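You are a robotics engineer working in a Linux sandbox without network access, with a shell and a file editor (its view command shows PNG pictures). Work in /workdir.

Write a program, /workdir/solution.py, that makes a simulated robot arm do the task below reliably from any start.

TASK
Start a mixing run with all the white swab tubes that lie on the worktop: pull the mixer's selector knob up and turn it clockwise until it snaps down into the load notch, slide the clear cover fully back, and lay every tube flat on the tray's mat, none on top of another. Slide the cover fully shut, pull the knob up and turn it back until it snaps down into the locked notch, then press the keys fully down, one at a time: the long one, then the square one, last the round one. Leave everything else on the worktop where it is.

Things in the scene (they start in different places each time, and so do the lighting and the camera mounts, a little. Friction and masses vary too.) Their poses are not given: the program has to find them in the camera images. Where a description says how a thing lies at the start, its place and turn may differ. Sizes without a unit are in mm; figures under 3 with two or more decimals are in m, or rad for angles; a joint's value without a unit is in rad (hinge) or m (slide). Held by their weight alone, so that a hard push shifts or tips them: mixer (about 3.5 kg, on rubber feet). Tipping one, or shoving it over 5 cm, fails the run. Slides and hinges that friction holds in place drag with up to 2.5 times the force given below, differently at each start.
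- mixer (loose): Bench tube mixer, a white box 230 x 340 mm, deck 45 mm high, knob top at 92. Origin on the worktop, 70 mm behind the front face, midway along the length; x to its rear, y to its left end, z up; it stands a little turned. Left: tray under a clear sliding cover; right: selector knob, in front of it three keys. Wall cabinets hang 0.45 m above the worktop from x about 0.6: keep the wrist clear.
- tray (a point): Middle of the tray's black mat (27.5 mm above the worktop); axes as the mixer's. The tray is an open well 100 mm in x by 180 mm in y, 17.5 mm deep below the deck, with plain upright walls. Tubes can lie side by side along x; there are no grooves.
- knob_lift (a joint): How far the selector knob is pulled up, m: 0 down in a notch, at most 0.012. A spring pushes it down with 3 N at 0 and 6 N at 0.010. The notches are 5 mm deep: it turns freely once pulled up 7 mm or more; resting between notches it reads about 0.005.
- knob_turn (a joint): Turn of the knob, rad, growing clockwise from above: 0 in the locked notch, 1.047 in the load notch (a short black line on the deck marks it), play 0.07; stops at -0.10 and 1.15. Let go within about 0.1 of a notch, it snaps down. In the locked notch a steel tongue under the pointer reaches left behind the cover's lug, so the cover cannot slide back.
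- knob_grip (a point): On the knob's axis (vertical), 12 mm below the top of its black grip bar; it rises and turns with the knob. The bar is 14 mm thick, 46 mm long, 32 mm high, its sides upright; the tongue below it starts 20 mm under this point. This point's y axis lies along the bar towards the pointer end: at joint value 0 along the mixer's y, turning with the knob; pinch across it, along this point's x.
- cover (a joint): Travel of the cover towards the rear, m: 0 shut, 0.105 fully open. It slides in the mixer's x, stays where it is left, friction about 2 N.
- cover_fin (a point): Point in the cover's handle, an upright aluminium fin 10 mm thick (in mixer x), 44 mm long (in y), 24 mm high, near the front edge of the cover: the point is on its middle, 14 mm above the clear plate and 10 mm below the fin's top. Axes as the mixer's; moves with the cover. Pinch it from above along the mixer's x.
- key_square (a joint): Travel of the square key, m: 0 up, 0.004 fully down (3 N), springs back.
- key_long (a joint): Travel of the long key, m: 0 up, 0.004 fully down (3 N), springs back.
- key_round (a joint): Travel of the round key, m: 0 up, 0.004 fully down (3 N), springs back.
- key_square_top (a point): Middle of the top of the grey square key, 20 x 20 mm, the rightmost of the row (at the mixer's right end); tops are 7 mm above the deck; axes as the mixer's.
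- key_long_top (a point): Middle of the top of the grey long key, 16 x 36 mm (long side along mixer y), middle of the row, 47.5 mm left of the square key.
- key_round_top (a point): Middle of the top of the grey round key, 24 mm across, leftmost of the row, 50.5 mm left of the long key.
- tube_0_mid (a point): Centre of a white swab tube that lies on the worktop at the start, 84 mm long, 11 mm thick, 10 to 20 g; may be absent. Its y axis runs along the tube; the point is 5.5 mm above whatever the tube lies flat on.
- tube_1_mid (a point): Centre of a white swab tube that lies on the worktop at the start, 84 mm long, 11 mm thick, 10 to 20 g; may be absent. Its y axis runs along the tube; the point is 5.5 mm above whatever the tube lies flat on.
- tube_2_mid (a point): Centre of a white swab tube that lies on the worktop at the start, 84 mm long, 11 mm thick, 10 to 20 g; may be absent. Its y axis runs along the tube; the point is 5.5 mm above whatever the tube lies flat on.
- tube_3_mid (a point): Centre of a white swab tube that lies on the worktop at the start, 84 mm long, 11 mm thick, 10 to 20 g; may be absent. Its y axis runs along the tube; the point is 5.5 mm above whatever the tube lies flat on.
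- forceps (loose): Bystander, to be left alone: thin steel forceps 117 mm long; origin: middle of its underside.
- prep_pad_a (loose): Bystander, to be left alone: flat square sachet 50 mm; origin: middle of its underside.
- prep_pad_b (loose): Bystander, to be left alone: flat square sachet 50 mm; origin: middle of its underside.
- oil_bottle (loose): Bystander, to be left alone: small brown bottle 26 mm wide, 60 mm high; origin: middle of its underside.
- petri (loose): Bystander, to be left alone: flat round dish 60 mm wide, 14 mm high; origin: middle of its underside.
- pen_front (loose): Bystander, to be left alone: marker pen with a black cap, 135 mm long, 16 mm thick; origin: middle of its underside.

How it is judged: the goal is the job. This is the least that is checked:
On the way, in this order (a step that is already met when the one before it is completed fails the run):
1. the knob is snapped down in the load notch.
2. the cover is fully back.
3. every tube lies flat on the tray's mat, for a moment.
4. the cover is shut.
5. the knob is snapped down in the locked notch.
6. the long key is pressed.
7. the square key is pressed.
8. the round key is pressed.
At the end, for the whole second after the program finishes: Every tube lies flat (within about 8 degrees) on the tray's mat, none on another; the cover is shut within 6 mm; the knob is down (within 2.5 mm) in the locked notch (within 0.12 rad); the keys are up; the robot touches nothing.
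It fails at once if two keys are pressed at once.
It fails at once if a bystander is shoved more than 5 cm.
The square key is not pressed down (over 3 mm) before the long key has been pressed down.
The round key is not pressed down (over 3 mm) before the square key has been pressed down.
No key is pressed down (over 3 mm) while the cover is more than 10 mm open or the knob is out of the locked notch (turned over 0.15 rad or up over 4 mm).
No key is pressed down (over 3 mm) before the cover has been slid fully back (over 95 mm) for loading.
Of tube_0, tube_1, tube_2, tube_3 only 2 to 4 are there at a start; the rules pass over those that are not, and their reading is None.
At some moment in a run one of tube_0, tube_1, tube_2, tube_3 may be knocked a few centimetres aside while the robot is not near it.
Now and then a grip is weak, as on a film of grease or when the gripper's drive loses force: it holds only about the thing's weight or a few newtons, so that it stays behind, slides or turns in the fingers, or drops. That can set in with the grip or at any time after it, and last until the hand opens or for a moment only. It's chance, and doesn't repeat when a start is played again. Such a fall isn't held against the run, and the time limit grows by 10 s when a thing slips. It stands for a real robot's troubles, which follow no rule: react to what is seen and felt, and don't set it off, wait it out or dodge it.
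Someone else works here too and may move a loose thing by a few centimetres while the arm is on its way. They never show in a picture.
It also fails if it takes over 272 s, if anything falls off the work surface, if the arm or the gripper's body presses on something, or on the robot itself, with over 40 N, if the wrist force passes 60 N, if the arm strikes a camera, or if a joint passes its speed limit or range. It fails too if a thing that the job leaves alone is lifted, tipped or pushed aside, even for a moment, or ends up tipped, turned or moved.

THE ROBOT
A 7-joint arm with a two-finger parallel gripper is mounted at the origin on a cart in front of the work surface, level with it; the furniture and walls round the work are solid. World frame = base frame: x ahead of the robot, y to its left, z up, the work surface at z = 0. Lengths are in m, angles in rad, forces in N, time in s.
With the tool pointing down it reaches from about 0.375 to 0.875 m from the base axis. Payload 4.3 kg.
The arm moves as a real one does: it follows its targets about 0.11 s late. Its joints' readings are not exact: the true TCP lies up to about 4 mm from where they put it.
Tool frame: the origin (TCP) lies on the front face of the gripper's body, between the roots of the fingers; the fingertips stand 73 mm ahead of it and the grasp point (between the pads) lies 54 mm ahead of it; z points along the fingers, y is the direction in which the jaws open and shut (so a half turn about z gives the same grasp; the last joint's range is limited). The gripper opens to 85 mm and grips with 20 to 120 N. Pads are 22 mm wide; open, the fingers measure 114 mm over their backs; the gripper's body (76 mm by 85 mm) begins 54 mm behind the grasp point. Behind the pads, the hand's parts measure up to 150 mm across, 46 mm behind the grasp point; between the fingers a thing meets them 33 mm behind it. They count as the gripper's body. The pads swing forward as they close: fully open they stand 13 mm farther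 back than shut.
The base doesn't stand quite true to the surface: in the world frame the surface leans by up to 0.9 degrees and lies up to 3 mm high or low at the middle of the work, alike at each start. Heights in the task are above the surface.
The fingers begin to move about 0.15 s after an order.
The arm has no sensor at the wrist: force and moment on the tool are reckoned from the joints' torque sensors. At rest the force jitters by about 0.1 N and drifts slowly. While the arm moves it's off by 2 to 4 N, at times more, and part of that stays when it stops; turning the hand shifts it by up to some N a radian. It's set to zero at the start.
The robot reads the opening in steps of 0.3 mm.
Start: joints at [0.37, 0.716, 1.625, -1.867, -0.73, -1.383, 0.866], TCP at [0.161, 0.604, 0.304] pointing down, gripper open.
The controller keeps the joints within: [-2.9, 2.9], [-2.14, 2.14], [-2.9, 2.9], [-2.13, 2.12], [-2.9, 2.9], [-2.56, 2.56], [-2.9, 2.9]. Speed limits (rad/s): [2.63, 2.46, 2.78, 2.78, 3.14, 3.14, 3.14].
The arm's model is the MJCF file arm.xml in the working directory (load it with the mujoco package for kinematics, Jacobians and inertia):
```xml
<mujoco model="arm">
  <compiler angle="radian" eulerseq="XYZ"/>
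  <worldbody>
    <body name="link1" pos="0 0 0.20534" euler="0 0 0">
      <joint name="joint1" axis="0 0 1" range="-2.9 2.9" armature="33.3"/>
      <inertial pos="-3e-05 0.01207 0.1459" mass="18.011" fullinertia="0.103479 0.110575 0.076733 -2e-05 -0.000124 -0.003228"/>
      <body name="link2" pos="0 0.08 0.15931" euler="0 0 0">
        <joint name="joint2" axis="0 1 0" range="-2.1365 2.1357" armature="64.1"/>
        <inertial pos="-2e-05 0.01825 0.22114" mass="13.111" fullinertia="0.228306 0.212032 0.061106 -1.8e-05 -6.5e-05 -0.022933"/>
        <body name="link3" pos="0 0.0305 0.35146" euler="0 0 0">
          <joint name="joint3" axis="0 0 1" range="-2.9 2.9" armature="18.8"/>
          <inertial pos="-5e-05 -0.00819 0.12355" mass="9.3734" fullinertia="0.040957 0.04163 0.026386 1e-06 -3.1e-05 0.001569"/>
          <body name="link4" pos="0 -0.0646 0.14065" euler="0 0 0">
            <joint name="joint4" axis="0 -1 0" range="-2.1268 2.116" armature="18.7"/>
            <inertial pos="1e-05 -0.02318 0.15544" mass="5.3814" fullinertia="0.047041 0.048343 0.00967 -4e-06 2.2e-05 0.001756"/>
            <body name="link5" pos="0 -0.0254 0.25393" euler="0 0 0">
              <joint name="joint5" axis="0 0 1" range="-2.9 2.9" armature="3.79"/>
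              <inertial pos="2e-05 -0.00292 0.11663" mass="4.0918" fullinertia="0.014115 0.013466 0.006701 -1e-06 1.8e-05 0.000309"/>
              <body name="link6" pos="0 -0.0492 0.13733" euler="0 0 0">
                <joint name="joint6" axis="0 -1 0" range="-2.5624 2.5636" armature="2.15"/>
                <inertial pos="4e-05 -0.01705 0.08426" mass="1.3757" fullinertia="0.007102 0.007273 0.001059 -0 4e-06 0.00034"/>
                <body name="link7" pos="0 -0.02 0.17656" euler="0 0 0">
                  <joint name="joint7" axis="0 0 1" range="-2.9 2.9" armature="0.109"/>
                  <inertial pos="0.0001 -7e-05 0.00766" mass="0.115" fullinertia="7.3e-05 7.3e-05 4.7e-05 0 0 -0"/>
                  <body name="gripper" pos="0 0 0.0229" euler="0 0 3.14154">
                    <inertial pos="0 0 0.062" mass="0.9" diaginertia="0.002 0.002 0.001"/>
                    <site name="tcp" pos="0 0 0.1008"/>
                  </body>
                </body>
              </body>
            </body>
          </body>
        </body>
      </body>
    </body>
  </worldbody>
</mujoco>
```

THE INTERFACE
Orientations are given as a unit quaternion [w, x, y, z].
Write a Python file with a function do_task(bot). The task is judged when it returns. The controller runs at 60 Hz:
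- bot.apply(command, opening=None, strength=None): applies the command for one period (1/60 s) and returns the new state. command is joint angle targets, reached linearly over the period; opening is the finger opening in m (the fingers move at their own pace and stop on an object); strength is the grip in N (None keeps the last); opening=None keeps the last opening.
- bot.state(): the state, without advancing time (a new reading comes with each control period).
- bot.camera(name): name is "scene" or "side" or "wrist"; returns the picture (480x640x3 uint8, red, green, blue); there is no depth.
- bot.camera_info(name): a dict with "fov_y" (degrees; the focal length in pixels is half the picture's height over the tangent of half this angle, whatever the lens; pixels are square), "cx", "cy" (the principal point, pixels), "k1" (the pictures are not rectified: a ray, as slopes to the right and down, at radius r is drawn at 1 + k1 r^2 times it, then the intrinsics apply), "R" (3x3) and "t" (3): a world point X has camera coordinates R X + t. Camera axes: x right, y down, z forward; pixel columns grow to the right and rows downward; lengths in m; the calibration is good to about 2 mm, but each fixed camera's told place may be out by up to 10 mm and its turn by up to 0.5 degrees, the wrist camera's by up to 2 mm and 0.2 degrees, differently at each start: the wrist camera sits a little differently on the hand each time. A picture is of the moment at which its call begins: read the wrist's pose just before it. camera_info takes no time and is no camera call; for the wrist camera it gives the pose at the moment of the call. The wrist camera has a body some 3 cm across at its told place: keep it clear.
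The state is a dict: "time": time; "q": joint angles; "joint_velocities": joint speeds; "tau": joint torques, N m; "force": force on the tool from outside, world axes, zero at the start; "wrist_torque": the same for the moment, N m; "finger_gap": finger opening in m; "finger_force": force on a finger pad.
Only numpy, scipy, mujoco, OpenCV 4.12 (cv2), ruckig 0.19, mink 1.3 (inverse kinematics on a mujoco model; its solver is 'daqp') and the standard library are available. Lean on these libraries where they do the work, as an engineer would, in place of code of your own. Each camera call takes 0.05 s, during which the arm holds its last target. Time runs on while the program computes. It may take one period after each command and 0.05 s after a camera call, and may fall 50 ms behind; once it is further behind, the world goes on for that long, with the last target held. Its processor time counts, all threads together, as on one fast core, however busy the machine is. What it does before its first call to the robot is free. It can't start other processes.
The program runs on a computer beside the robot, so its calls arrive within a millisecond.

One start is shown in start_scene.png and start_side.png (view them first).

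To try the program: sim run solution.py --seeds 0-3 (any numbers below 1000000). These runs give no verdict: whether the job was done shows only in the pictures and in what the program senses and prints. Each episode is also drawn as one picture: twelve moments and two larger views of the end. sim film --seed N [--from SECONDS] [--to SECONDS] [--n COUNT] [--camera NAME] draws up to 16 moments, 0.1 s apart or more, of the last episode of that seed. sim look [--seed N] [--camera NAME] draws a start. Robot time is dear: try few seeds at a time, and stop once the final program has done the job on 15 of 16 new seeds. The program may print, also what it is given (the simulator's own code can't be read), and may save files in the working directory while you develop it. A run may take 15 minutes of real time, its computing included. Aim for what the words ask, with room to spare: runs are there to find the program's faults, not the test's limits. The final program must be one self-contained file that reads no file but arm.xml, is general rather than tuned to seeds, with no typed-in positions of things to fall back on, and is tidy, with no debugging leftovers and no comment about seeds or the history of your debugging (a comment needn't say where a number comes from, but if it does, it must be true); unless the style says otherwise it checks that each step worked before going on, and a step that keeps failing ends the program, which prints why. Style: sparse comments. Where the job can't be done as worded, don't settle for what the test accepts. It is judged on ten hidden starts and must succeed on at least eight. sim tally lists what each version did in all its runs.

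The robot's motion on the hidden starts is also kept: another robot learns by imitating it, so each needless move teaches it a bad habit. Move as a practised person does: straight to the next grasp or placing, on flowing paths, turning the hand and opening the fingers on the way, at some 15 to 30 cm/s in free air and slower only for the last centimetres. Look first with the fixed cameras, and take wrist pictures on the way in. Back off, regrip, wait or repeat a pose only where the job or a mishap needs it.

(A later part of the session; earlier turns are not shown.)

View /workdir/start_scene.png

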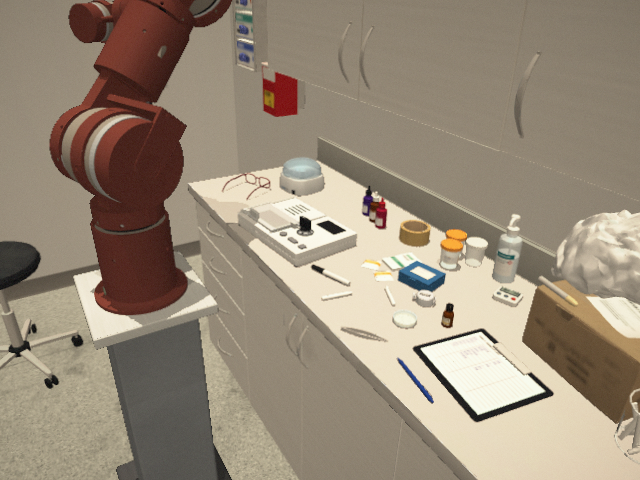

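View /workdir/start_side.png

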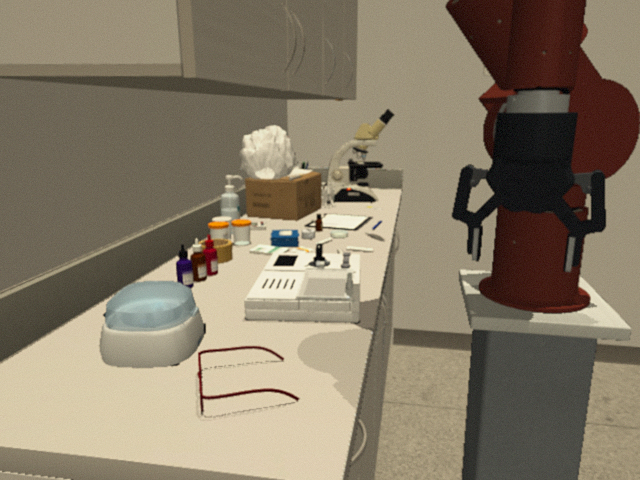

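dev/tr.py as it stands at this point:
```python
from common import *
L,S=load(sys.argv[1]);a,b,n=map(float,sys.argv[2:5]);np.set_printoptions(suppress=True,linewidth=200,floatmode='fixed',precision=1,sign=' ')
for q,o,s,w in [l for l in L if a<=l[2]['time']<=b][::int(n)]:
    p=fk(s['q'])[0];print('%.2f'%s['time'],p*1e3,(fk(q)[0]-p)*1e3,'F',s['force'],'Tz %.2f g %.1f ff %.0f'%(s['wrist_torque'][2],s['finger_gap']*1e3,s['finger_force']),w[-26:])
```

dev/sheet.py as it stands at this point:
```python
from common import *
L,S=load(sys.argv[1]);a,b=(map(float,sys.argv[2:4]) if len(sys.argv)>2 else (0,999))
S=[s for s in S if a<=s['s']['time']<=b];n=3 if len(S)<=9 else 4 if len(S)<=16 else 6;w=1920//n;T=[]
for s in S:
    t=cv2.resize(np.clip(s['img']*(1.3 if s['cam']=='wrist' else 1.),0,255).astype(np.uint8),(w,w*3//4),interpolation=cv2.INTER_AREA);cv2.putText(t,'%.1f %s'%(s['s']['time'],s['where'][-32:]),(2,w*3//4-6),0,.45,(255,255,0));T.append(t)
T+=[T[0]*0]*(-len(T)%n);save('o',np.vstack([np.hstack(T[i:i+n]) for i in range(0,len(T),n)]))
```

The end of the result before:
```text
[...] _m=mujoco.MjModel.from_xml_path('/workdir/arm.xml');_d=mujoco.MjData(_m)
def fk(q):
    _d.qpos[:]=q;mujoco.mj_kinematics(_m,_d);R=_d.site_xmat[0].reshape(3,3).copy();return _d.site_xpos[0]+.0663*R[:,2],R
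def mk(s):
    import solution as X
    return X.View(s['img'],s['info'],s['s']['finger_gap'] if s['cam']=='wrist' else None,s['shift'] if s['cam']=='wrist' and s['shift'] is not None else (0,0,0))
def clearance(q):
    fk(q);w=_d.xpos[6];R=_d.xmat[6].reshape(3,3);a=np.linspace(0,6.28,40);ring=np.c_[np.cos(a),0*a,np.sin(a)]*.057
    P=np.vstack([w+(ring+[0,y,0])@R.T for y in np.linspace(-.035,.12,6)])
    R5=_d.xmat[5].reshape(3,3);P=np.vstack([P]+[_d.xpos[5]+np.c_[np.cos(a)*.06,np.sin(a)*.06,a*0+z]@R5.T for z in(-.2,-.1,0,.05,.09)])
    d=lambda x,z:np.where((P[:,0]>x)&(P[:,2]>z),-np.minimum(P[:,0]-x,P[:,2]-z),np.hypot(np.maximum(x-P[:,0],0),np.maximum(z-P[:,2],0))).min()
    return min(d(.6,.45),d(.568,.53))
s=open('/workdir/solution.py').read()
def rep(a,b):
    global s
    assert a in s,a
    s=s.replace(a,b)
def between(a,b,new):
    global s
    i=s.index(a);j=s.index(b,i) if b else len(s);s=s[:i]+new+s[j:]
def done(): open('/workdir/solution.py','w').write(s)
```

```bash
cd /workdir/dev && python tr.py 4804404 3 11 5; python tr.py 4898421 43 47 4
```

```bash
cd /workdir/dev && python sheet.py 4898421 28 47; sim tally
```

View /workdir/dev/o.png

```text
3.01 [ 533.4   77.0  137.2] [ 22.4 -20.3  -4.9] F [-0.1  0.2 -0.4] Tz 0.00 g 39.9 ff 0 turn_knob/hover/head
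3.09 [ 550.3   57.5  134.7] [ 18.7 -15.6  -5.0] F [ 0.2  0.3  0.0] Tz 0.03 g 39.9 ff 0 turn_knob/hover/head
3.17 [ 564.7   39.3  131.8] [ 14.3 -11.4  -3.9] F [ 1.0  1.2 -0.7] Tz 0.13 g 39.9 ff 0 turn_knob/hover/head
3.31 [ 580.0   21.3  127.4] [ 5.7 -5.2 -2.8] F [ 2.2  1.2  0.7] Tz 0.17 g 39.9 ff 0 turn_knob/lower
3.39 [ 583.1   15.3  125.6] [ 3.8 -2.0 -4.2] F [ 3.1  1.1  0.1] Tz 0.18 g 39.9 ff 0 turn_knob/lower
3.48 [ 585.3   12.4  123.8] [ 2.1 -0.4 -7.5] F [ 3.6  0.8  1.2] Tz 0.17 g 39.9 ff 0 turn_knob/lower
3.56 [ 585.1   11.8  119.4] [  2.0   0.0 -10.0] F [ 3.5  0.4  1.5] Tz 0.13 g 39.9 ff 0 turn_knob/lower
3.64 [ 584.7   12.3  112.0] [  2.2  -0.5 -10.8] F [ 4.2  1.3  1.2] Tz 0.17 g 39.9 ff 0 turn_knob/lower
3.73 [ 585.2   12.8  103.1] [ 1.7 -1.3 -9.4] F [ 2.2  0.1  1.4] Tz 0.07 g 39.9 ff 0 turn_knob/lower
3.81 [ 585.3   13.0   93.7] [-1.7 -0.9 -7.7] F [ 1.7  0.7  1.2] Tz 0.10 g 39.9 ff 0 turn_knob/lower
3.89 [ 584.8   13.2   85.7] [-0.3 -1.0 -3.1] F [ 2.1  1.0  0.1] Tz 0.13 g 39.9 ff 0 turn_knob/lower
3.98 [ 586.0   13.1   81.4] [-0.6 -1.0 -0.7] F [ 1.4  1.1  0.4] Tz 0.12 g 39.9 ff 0 turn_knob/lower
4.06 [ 587.1   12.9   80.3] [-1.2 -0.8 -0.1] F [ 1.3  1.4  0.2] Tz 0.11 g 39.9 ff 0 turn_knob/grip/wait
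4.14 [ 587.8   12.8   80.5] [-1.6 -0.8 -0.1] F [ 1.2  0.9  0.6] Tz 0.08 g 39.9 ff 0 turn_knob/grip/wait
4.22 [ 587.8   12.8   80.5] [-1.4 -0.8 -0.0] F [ 1.3  0.8  0.5] Tz 0.08 g 29.3 ff 0 turn_knob/grip/wait
4.31 [ 587.0   12.5   80.2] [-0.5 -0.6  0.3] F [-12.8   1.1   9.5] Tz 0.50 g 18.4 ff 29 turn_knob/grip/wait
4.39 [ 586.4   12.3   80.0] [ 0.2 -0.5  1.0] F [-1.9  4.5 15.8] Tz 0.37 g 18.0 ff 28 turn_knob
4.47 [ 586.5   12.3   80.3] [ 0.1 -0.4  2.1] F [-3.5  5.2  2.6] Tz 0.45 g 18.0 ff 28 turn_knob
4.56 [ 586.8   12.3   81.2] [-0.2 -0.4  3.0] F [-9.2  6.5 -4.9] Tz 0.66 g 18.0 ff 29 turn_knob
4.64 [ 586.6   12.3   82.5] [-0.2 -0.3  3.8] F [-6.2  6.5 -5.7] Tz 0.58 g 18.0 ff 28 turn_knob
4.72 [ 586.4   12.2   84.4] [ 0.0 -0.3  3.4] F [-2.8  6.8 -6.6] Tz 0.52 g 18.0 ff 27 turn_knob
4.81 [ 586.3   12.2   86.3] [ 0.1 -0.2  2.9] F [-0.9  6.6 -7.2] Tz 0.42 g 18.0 ff 27 turn_knob
4.89 [ 586.3   12.2   87.8] [ 0.2 -0.1  1.4] F [ 0.5  7.3 -7.6] Tz 0.45 g 18.0 ff 27 turn_knob
4.97 [ 586.4   12.2   88.5] [ 0.1 -0.1  0.7] F [-0.8  7.7 -8.0] Tz 0.51 g 18.0 ff 28 turn_knob
5.06 [ 586.6   11.6   88.7] [-0.1  0.6  0.6] F [-4.5 15.9 -8.2] Tz 1.08 g 18.0 ff 29 turn_knob
5.14 [ 586.7   10.1   88.6] [-0.3  2.4  0.6] F [ 2.3 15.4 -8.6] Tz 0.86 g 17.7 ff 27 turn_knob/brake
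5.22 [ 587.0    9.2   88.6] [-0.6  3.5  0.7] F [ 0.6 13.2 -7.4] Tz 0.84 g 17.7 ff 27 turn_knob/brake
5.31 [ 586.6    9.5   88.5] [-0.2  3.3  0.8] F [ 4.1  5.3 -7.0] Tz 0.34 g 17.4 ff 27 turn_knob/brake
5.39 [ 586.4   10.2   88.5] [ 0.1  2.7  0.7] F [ 8.5 -3.9 -6.9] Tz -0.23 g 17.4 ff 27 turn_knob/release/wait
5.47 [ 586.4   10.1   88.7] [ 0.0  2.8  0.5] F [ 9.0 -0.8 -6.3] Tz -0.07 g 18.7 ff 4 turn_knob/release/wait
5.56 [ 586.4   10.0   88.7] [ 0.1  2.9  1.2] F [ 2.0  1.3 -0.5] Tz 0.16 g 30.6 ff 0 turn_knob/rise
5.64 [ 586.5   10.0   89.1] [-0.1  2.9  3.0] F [ 2.0  1.3 -0.9] Tz 0.14 g 39.9 ff 0 turn_knob/rise
5.72 [ 586.9   10.4   90.7] [-0.5  2.5  5.4] F [ 2.1  1.1 -1.1] Tz 0.13 g 39.9 ff 0 turn_knob/rise
5.81 [ 585.9   11.1   93.9] [ 0.6  1.8  8.0] F [ 1.9  1.1 -2.2] Tz 0.14 g 39.9 ff 0 turn_knob/rise
5.89 [ 585.7   11.9   99.7] [ 0.8  1.0  9.4] F [ 1.5  0.5 -2.0] Tz 0.08 g 39.9 ff 0 turn_knob/rise
6.03 [ 585.8   12.5  112.5] [ 1.5 -0.1  6.9] F [ 1.8  1.1 -2.7] Tz 0.13 g 39.9 ff 0 turn_knob/hover/head
6.11 [ 585.7   12.6  119.5] [ 1.7 -0.8  3.9] F [ 1.8  0.2 -2.7] Tz 0.08 g 39.9 ff 0 turn_knob/hover/head
6.19 [ 586.1   13.2  124.3] [ 1.3 -1.3  1.0] F [ 1.8 -0.1 -2.7] Tz 0.04 g 39.9 ff 0 turn_knob/hover/head
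6.33 [ 586.8   13.8  127.1] [-0.0 -2.2 -4.5] F [ 1.5 -1.1 -1.4] Tz -0.05 g 39.9 ff 0 turn_knob/lower
6.41 [ 587.4   12.7  127.0] [-0.8 -1.9 -6.6] F [ 1.3 -1.1 -0.3] Tz -0.06 g 39.9 ff 0 turn_knob/lower
6.49 [ 586.7   11.2  124.6] [-2.2  1.2 -8.7] F [ 1.7 -0.4  0.2] Tz 0.04 g 39.9 ff 0 turn_knob/lower
6.58 [ 587.3   10.5  121.2] [ -2.9   2.2 -11.6] F [ 1.1  0.3  1.5] Tz 0.06 g 39.9 ff 0 turn_knob/lower
6.66 [ 588.8    9.7  115.7] [ -3.8   2.3 -13.3] F [ 1.6 -1.1  1.9] Tz -0.06 g 39.9 ff 0 turn_knob/lower
6.74 [ 587.9    9.6  107.8] [ -0.6   1.2 -11.8] F [ 2.9 -0.7  1.5] Tz 0.03 g 39.9 ff 0 turn_knob/lower
6.83 [ 587.3    9.4   99.4] [ -1.0   0.7 -10.4] F [ 3.2  0.5  2.0] Tz 0.12 g 39.9 ff 0 turn_knob/lower
6.91 [ 586.9    9.4   91.0] [-0.9  0.3 -7.0] F [ 3.0 -0.4  0.4] Tz 0.06 g 39.9 ff 0 turn_knob/lower
6.99 [ 587.6    9.3   84.8] [-1.1  0.1 -3.2] F [ 3.0 -1.0  0.1] Tz -0.00 g 39.9 ff 0 turn_knob/lower
7.08 [ 587.1    9.3   81.0] [-0.4  0.1 -0.6] F [ 2.3 -0.8  1.0] Tz 0.03 g 39.9 ff 0 turn_knob/grip/wait
7.16 [ 586.5    9.5   79.8] [ 0.5 -0.2  0.7] F [ 2.9 -0.6  0.9] Tz 0.03 g 39.9 ff 0 turn_knob/grip/wait
7.24 [ 586.4    9.7   79.7] [ 0.6 -0.5  0.8] F [ 3.1 -0.7  0.8] Tz 0.04 g 34.1 ff 0 turn_knob/grip/wait
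7.33 [ 586.5    9.8   79.7] [ 0.6 -0.5  0.8] F [ 3.6 -0.6  1.3] Tz 0.05 g 21.6 ff 0 turn_knob/grip/wait
7.41 [ 586.9    9.7   79.9] [ 0.2 -0.5  0.6] F [ 1.4  0.2  9.4] Tz 0.17 g 18.0 ff 28 turn_knob/grip/wait
7.49 [ 586.9    9.7   80.0] [ 0.2 -0.5  1.9] F [ 0.9  0.4  5.0] Tz 0.18 g 18.0 ff 28 turn_knob
7.58 [ 587.1    9.7   80.5] [ 0.0 -0.5  2.9] F [-2.6  1.4 -4.6] Tz 0.29 g 18.0 ff 28 turn_knob
7.66 [ 587.1    9.6   81.8] [ 0.0 -0.4  3.6] F [-2.5  3.2 -6.0] Tz 0.37 g 18.0 ff 28 turn_knob
7.74 [ 586.8    9.5   83.7] [ 0.3 -0.3  3.5] F [ 2.6  5.4 -7.4] Tz 0.37 g 17.7 ff 27 turn_knob
7.83 [ 586.6    9.6   85.8] [ 0.6 -0.3  2.9] F [ 7.6  4.2 -8.7] Tz 0.23 g 17.7 ff 27 turn_knob
7.91 [ 586.4    9.7   87.6] [ 0.8 -0.4  1.6] F [ 9.3  3.0 -9.0] Tz 0.16 g 17.7 ff 27 turn_knob
7.99 [ 586.4    9.6   88.6] [ 0.9 -0.4  0.6] F [ 9.4  4.0 -9.3] Tz 0.22 g 17.7 ff 27 turn_knob
8.07 [ 586.5    9.6   88.8] [ 0.9 -0.4  0.4] F [ 8.7  4.3 -9.8] Tz 0.26 g 17.7 ff 27 turn_knob
8.16 [ 587.2    9.0   89.1] [ 0.3  0.3  0.2] F [-2.8 15.0 -9.6] Tz 1.04 g 17.7 ff 30 turn_knob/brake
8.24 [ 587.5    8.4   89.0] [-0.0  1.1  0.2] F [ 1.0 14.8 -9.0] Tz 0.98 g 17.7 ff 27 turn_knob/brake
8.32 [ 587.6    8.5   88.9] [-0.2  1.2  0.3] F [-1.1 12.9 -8.0] Tz 0.84 g 17.7 ff 27 turn_knob/brake
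8.41 [ 587.0    9.3   88.6] [ 0.5  0.6  0.6] F [ 7.2 -0.5 -8.0] Tz 0.06 g 17.4 ff 27 turn_knob/release
8.49 [ 586.8    9.7   88.7] [ 0.7  0.1  0.5] F [10.1 -7.2 -7.9] Tz -0.32 g 17.4 ff 27 turn_knob/release/wait
8.57 [ 586.9    9.8   88.9] [ 0.6  0.0  0.3] F [ 2.2  2.3 -2.1] Tz 0.23 g 20.9 ff 0 turn_knob/release/wait
8.66 [ 586.9    9.8   88.9] [ 0.6  0.1  1.3] F [ 2.7  1.3 -1.7] Tz 0.20 g 33.2 ff 0 turn_knob/rise
8.74 [ 587.1    9.8   89.3] [ 0.4  0.1  3.4] F [ 2.4  1.2 -2.6] Tz 0.18 g 39.9 ff 0 turn_knob/rise
8.82 [ 587.7    9.9   91.2] [-0.2 -0.1  5.8] F [ 2.1  0.2 -2.8] Tz 0.09 g 39.9 ff 0 turn_knob/rise
8.91 [ 587.2   10.0   94.9] [ 0.3 -0.2  8.3] F [ 2.6  0.4 -1.8] Tz 0.11 g 39.9 ff 0 turn_knob/rise
8.99 [ 586.6    9.9  100.9] [ 0.9 -0.1  9.5] F [ 1.9  0.8 -2.9] Tz 0.12 g 39.9 ff 0 turn_knob/rise
9.12 [ 585.8   10.3  113.4] [ 1.9 -0.7  6.4] F [ 1.5  0.8 -1.4] Tz 0.14 g 39.9 ff 0 turn_knob/hover/head
9.21 [ 586.7   10.4  120.5] [ 0.5 -1.2  3.0] F [ 0.8  1.7 -0.2] Tz 0.14 g 39.9 ff 0 turn_knob/hover/head
9.34 [ 587.9   10.4  126.4] [-3.7 -1.4 -4.1] F [ 0.4  0.2 -1.1] Tz 0.03 g 39.9 ff 0 turn_knob/lower
9.43 [ 588.8    9.9  127.3] [-4.4 -1.0 -7.5] F [ 0.5  1.0 -0.5] Tz 0.07 g 39.9 ff 0 turn_knob/lower
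9.51 [ 588.4    9.4  126.0] [-1.7 -2.4 -7.6] F [ 0.6  0.9  0.8] Tz 0.08 g 39.9 ff 0 turn_knob/lower
9.59 [ 589.0    9.7  123.1] [ 0.9 -3.2 -9.1] F [ 1.0 -0.2  1.8] Tz 0.02 g 39.9 ff 0 turn_knob/lower
9.68 [ 588.3   10.0  117.2] [  2.0  -3.6 -10.5] F [ 3.1  0.5  1.6] Tz 0.14 g 39.9 ff 0 turn_knob/lower
9.76 [ 587.0    9.9  109.1] [  2.2  -2.8 -10.5] F [ 2.2 -0.1  0.3] Tz 0.09 g 39.9 ff 0 turn_knob/lower
9.84 [ 586.7    9.9  100.5] [ -0.7  -2.2 -10.2] F [ 2.7  0.1  0.8] Tz 0.11 g 39.9 ff 0 turn_knob/lower
9.93 [ 586.5   10.2   92.0] [-1.2 -2.1 -7.5] F [ 1.2  1.2  0.7] Tz 0.13 g 39.9 ff 0 turn_knob/lower
10.01 [ 588.2   10.2   86.0] [-2.1 -1.8 -4.0] F [ 1.6  0.6 -0.0] Tz 0.09 g 39.9 ff 0 turn_knob/lower
10.09 [ 588.6   10.0   82.2] [-1.9 -1.4 -1.5] F [ 1.6  1.0  0.1] Tz 0.13 g 39.9 ff 0 turn_knob/grip
10.18 [ 587.5    9.6   80.5] [-0.4 -1.0  0.1] F [ 1.4  0.9  0.5] Tz 0.13 g 39.9 ff 0 turn_knob/grip/wait
10.26 [ 586.9    9.2   80.2] [ 0.3 -0.5  0.5] F [ 1.3  1.2  0.4] Tz 0.15 g 36.4 ff 0 turn_knob/grip/wait
10.34 [ 586.9    8.7   80.2] [ 0.4 -0.0  0.5] F [ 1.3  1.2  0.4] Tz 0.13 g 24.2 ff 0 turn_knob/grip/wait
10.43 [ 587.5    8.7   80.4] [-0.2  0.0  0.3] F [ 1.3  0.7  8.5] Tz 0.15 g 18.4 ff 30 turn_knob/grip/wait
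10.51 [ 587.5    8.7   80.4] [-0.1  0.1  1.3] F [ 0.9  1.3  9.2] Tz 0.17 g 18.4 ff 30 turn_knob
10.59 [ 587.6    8.7   80.7] [-0.2  0.1  1.8] F [-1.2  0.3  2.6] Tz 0.14 g 18.4 ff 30 turn_knob
10.68 [ 587.8    8.6   81.4] [-0.4  0.2  1.9] F [-3.6  0.7 -5.5] Tz 0.16 g 18.4 ff 30 turn_knob
10.76 [ 587.3    8.5   82.2] [ 0.1  0.2  2.2] F [ 5.1  1.6 -6.6] Tz 0.03 g 18.4 ff 28 turn_knob
10.84 [ 586.9    8.6   83.2] [ 0.5  0.1  1.5] F [11.1 -0.8 -7.1] Tz -0.17 g 18.4 ff 27 turn_knob
10.93 [ 587.0    8.6   84.2] [ 0.6  0.2  0.5] F [ 9.8  0.6 -7.7] Tz -0.05 g 18.4 ff 28 turn_knob
43.01 [ 463.5  245.9  121.1] [-2.8 -6.9  1.5] F [-3.2  0.9 -0.7] Tz 0.06 g 41.9 ff 0 load/pick/rf/reach_for
43.08 [ 462.7  244.9  124.1] [-3.9 -9.2 -0.4] F [-3.6  0.9 -1.2] Tz 0.03 g 41.9 ff 0 load/pick/rf/reach_for
43.14 [ 462.7  242.5  125.5] [ -3.6 -12.3  -0.8] F [-3.2  2.4 -0.2] Tz 0.12 g 41.9 ff 0 load/pick/rf/reach_for
43.21 [ 461.8  237.4  125.8] [ -4.7 -16.8  -1.8] F [-2.4  3.9 -0.5] Tz 0.22 g 41.9 ff 0 load/pick/rf/reach_for
43.27 [ 459.4  228.3  125.9] [ -5.3 -20.4  -3.2] F [-3.3  3.0  0.1] Tz 0.19 g 41.9 ff 0 load/pick/rf/reach_for
43.34 [ 456.9  216.3  125.6] [ -5.9 -23.0  -3.1] F [-2.6  2.7 -0.3] Tz 0.15 g 41.9 ff 0 load/pick/rf/reach_for
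43.41 [ 454.0  202.1  125.0] [ -6.3 -25.1  -2.5] F [-1.8  3.3 -0.6] Tz 0.23 g 41.9 ff 0 load/pick/rf/reach_for
43.48 [ 450.4  186.2  124.8] [ -6.3 -26.5  -2.1] F [-1.4  2.7  0.0] Tz 0.18 g 41.9 ff 0 load/pick/rf/reach_for
43.54 [ 446.8  169.0  124.8] [ -6.4 -27.6  -2.1] F [-1.9  2.0 -0.8] Tz 0.10 g 41.9 ff 0 load/pick/rf/reach_for
43.61 [ 443.3  150.9  125.1] [ -6.3 -28.8  -2.3] F [-3.4  2.7 -1.7] Tz 0.10 g 41.9 ff 0 load/pick/rf/reach_for
43.67 [ 439.7  132.1  125.3] [ -6.9 -29.9  -2.4] F [-3.3  1.8 -0.6] Tz 0.03 g 41.9 ff 0 load/pick/rf/reach_for
43.74 [ 435.8  113.5  125.3] [ -7.8 -29.5  -2.3] F [-4.2  2.2 -1.0] Tz 0.02 g 41.9 ff 0 load/pick/rf/reach_for
43.81 [ 432.2   95.4  125.2] [ -8.3 -29.5  -2.2] F [-1.6  2.4  1.1] Tz 0.11 g 41.9 ff 0 load/pick/rf/reach_for
43.88 [ 428.8   77.4  125.0] [ -8.9 -29.6  -2.0] F [-4.0  1.9  1.1] Tz -0.03 g 41.9 ff 0 load/pick/rf/reach_for
43.94 [ 425.1   59.3  124.9] [ -8.7 -29.3  -1.6] F [-5.5  2.4  0.4] Tz -0.13 g 41.9 ff 0 load/pick/rf/reach_for
44.01 [ 421.1   41.2  124.9] [ -8.3 -29.1  -1.3] F [-4.2  3.0  1.1] Tz -0.02 g 41.9 ff 0 load/pick/rf/reach_for
44.08 [ 417.5   23.2  125.0] [ -8.5 -29.3  -1.5] F [-3.5  3.1  0.4] Tz -0.02 g 41.9 ff 0 load/pick/rf/reach_for
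44.14 [ 414.0    5.1  125.1] [ -8.9 -29.3  -1.6] F [-4.0  4.2  0.4] Tz -0.04 g 41.9 ff 0 load/pick/rf/reach_for
44.21 [410.3 -13.2 125.2] [ -9.0 -29.2  -1.6] F [-4.9  4.8 -0.3] Tz -0.08 g 41.9 ff 0 load/pick/rf/reach_for
44.27 [406.4 -31.5 125.1] [ -8.8 -29.1  -1.5] F [-3.3  4.6 -2.1] Tz 0.00 g 41.9 ff 0 load/pick/rf/reach_for
44.34 [402.6 -49.9 125.0] [ -7.6 -29.0  -0.9] F [-5.4  4.1  0.2] Tz -0.23 g 41.9 ff 0 load/pick/rf/reach_for
44.41 [398.6 -68.1 124.9] [ -6.5 -28.4  -0.5] F [-5.8  4.8 -0.0] Tz -0.25 g 41.9 ff 0 load/pick/rf/reach_for
44.48 [394.4 -86.1 124.8] [ -5.4 -28.8  -0.1] F [-3.2  4.4  0.3] Tz -0.09 g 41.9 ff 0 load/pick/rf/reach_for
44.54 [ 390.3 -104.3  124.9] [ -2.7 -29.4   0.5] F [-3.9  3.4 -2.1] Tz -0.19 g 41.9 ff 0 load/pick/rf/reach_for
44.61 [ 386.3 -122.9  124.9] [ -0.9 -29.5   0.9] F [-4.0  5.8 -1.8] Tz -0.18 g 41.9 ff 0 load/pick/rf/reach_for
44.67 [ 381.9 -141.2  124.7] [  0.1 -29.8   1.3] F [-3.4  4.7 -1.2] Tz -0.19 g 41.9 ff 0 load/pick/rf/reach_for
44.74 [ 377.8 -159.3  124.5] [  0.6 -29.6   1.5] F [-4.9  5.6 -1.8] Tz -0.30 g 41.9 ff 0 load/pick/rf/reach_for
44.81 [ 374.4 -177.3  124.5] [  0.5 -28.6   1.6] F [-3.2  5.9 -0.2] Tz -0.23 g 41.9 ff 0 load/pick/rf/reach_for
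44.88 [ 371.2 -194.9  124.6] [  0.5 -26.6   1.6] F [-4.4  3.9  1.2] Tz -0.35 g 41.9 ff 0 load/pick/rf/reach_for
44.94 [ 368.1 -211.2  124.7] [ -0.5 -27.9   1.4] F [-3.3  5.4  1.5] Tz -0.27 g 41.9 ff 0 h_for/sight/bridge_picture
45.06 [ 363.5 -235.0  124.8] [  1.1 -16.6   1.2] F [-4.4  5.9 -1.3] Tz -0.40 g 41.9 ff 0 load/pick/rf/reach_for
45.12 [ 361.7 -244.7  125.0] [  0.8 -12.0   0.8] F [-4.5  5.4 -0.4] Tz -0.43 g 41.9 ff 0 load/pick/rf/reach_for
45.24 [ 358.6 -255.9  125.0] [ 0.2 -5.7 -1.8] F [-4.7  6.1  0.8] Tz -0.45 g 41.9 ff 0 load/pick/rf/reach_for
45.31 [ 357.3 -259.0  124.4] [-0.3 -4.3 -3.5] F [-3.5  6.1  1.1] Tz -0.36 g 41.9 ff 0 load/pick/rf/reach_for
45.38 [ 356.5 -261.8  123.4] [-3.2 -2.2 -6.0] F [-2.7  6.9  1.0] Tz -0.30 g 41.9 ff 0 load/pick/rf/reach_for
45.44 [ 356.1 -264.9  121.6] [-4.0 -2.3 -8.4] F [-2.6  7.0  1.3] Tz -0.31 g 41.9 ff 0 load/pick/rf/reach_for
45.51 [ 355.6 -267.9  118.2] [ -4.8  -3.0 -11.2] F [-3.4  6.4  0.9] Tz -0.37 g 41.9 ff 0 load/pick/rf/reach_for
45.58 [ 354.7 -270.5  112.5] [ -5.0  -3.3 -12.6] F [-3.4  5.4  1.1] Tz -0.37 g 41.9 ff 0 load/pick/rf/reach_for
45.64 [ 353.0 -272.7  104.8] [ -4.7  -4.0 -16.5] F [-4.1  5.3  0.9] Tz -0.44 g 41.9 ff 0 h_for/sight/bridge_picture
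45.76 [ 349.1 -276.2   88.7] [ -1.4  -2.1 -13.1] F [-3.9  3.6  1.0] Tz -0.35 g 41.9 ff 0 ad/pick/rf/reach_for/lower
45.83 [ 347.3 -277.7   79.3] [  0.5  -0.7 -13.0] F [-4.0  3.9  1.6] Tz -0.36 g 41.9 ff 0 ad/pick/rf/reach_for/lower
45.89 [ 347.1 -278.3   69.5] [  1.0  -0.3 -12.4] F [-5.9  5.1  1.0] Tz -0.55 g 36.1 ff 0 ad/pick/rf/reach_for/lower
45.96 [ 347.4 -278.0   59.6] [  2.3  -1.5 -11.4] F [-5.5  5.9  1.8] Tz -0.56 g 26.1 ff 0 ad/pick/rf/reach_for/lower
46.02 [ 347.2 -277.4   50.0] [  2.9  -2.4 -10.1] F [-6.0  4.8  0.3] Tz -0.57 g 23.2 ff 0 ad/pick/rf/reach_for/lower
46.09 [ 346.6 -276.7   40.8] [ 3.1 -2.8 -8.4] F [-6.4  6.4  0.4] Tz -0.63 g 22.9 ff 0 ad/pick/rf/reach_for/lower
46.16 [ 345.6 -276.0   32.5] [ 3.5 -3.2 -6.7] F [-4.9  4.7  0.8] Tz -0.49 g 22.9 ff 0 ad/pick/rf/reach_for/lower
46.23 [ 344.7 -275.6   25.4] [ 4.0 -3.3 -4.4] F [-0.6  9.2 92.2] Tz -0.41 g 22.9 ff 37 ad/pick/rf/reach_for/lower
```

```text
version 1, dev/p0.py: 8 runs, on seeds 0-7; peak wrist force 0 N, highest fall 0 mm, largest shift of a thing to be left alone 0 mm
version 2, dev/p1.py: 3 runs, on seeds 0-1,4; peak wrist force 7 N, highest fall 0 mm, largest shift of a thing to be left alone 0 mm
version 3, dev/run.py: 1 runs, on seeds 0; peak wrist force 78 N, highest fall 0 mm, largest shift of a thing to be left alone 0 mm
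version 4, dev/run.py: 2 runs, on seeds 0; peak wrist force 62 N, highest fall 0 mm, largest shift of a thing to be left alone 0 mm
version 5, dev/run.py: 1 runs, on seeds 0; peak wrist force 51 N, highest fall 0 mm, largest shift of a thing to be left alone 0 mm
version 6, dev/run.py: 1 runs, on seeds 0; peak wrist force 85 N, highest fall 0 mm, largest shift of a thing to be left alone 0 mm
version 7, dev/run.py: 1 runs, on seeds 0; peak wrist force 46 N, highest fall 0 mm, largest shift of a thing to be left alone 4 mm
version 8, dev/run.py: 1 runs, on seeds 0; peak wrist force 44 N, highest fall 0 mm, largest shift of a thing to be left alone 0 mm
version 9, dev/run.py: 2 runs, on seeds 1,4; peak wrist force 83 N, highest fall 1 mm, largest shift of a thing to be left alone 0 mm
The program as it stands hasn't run.
```

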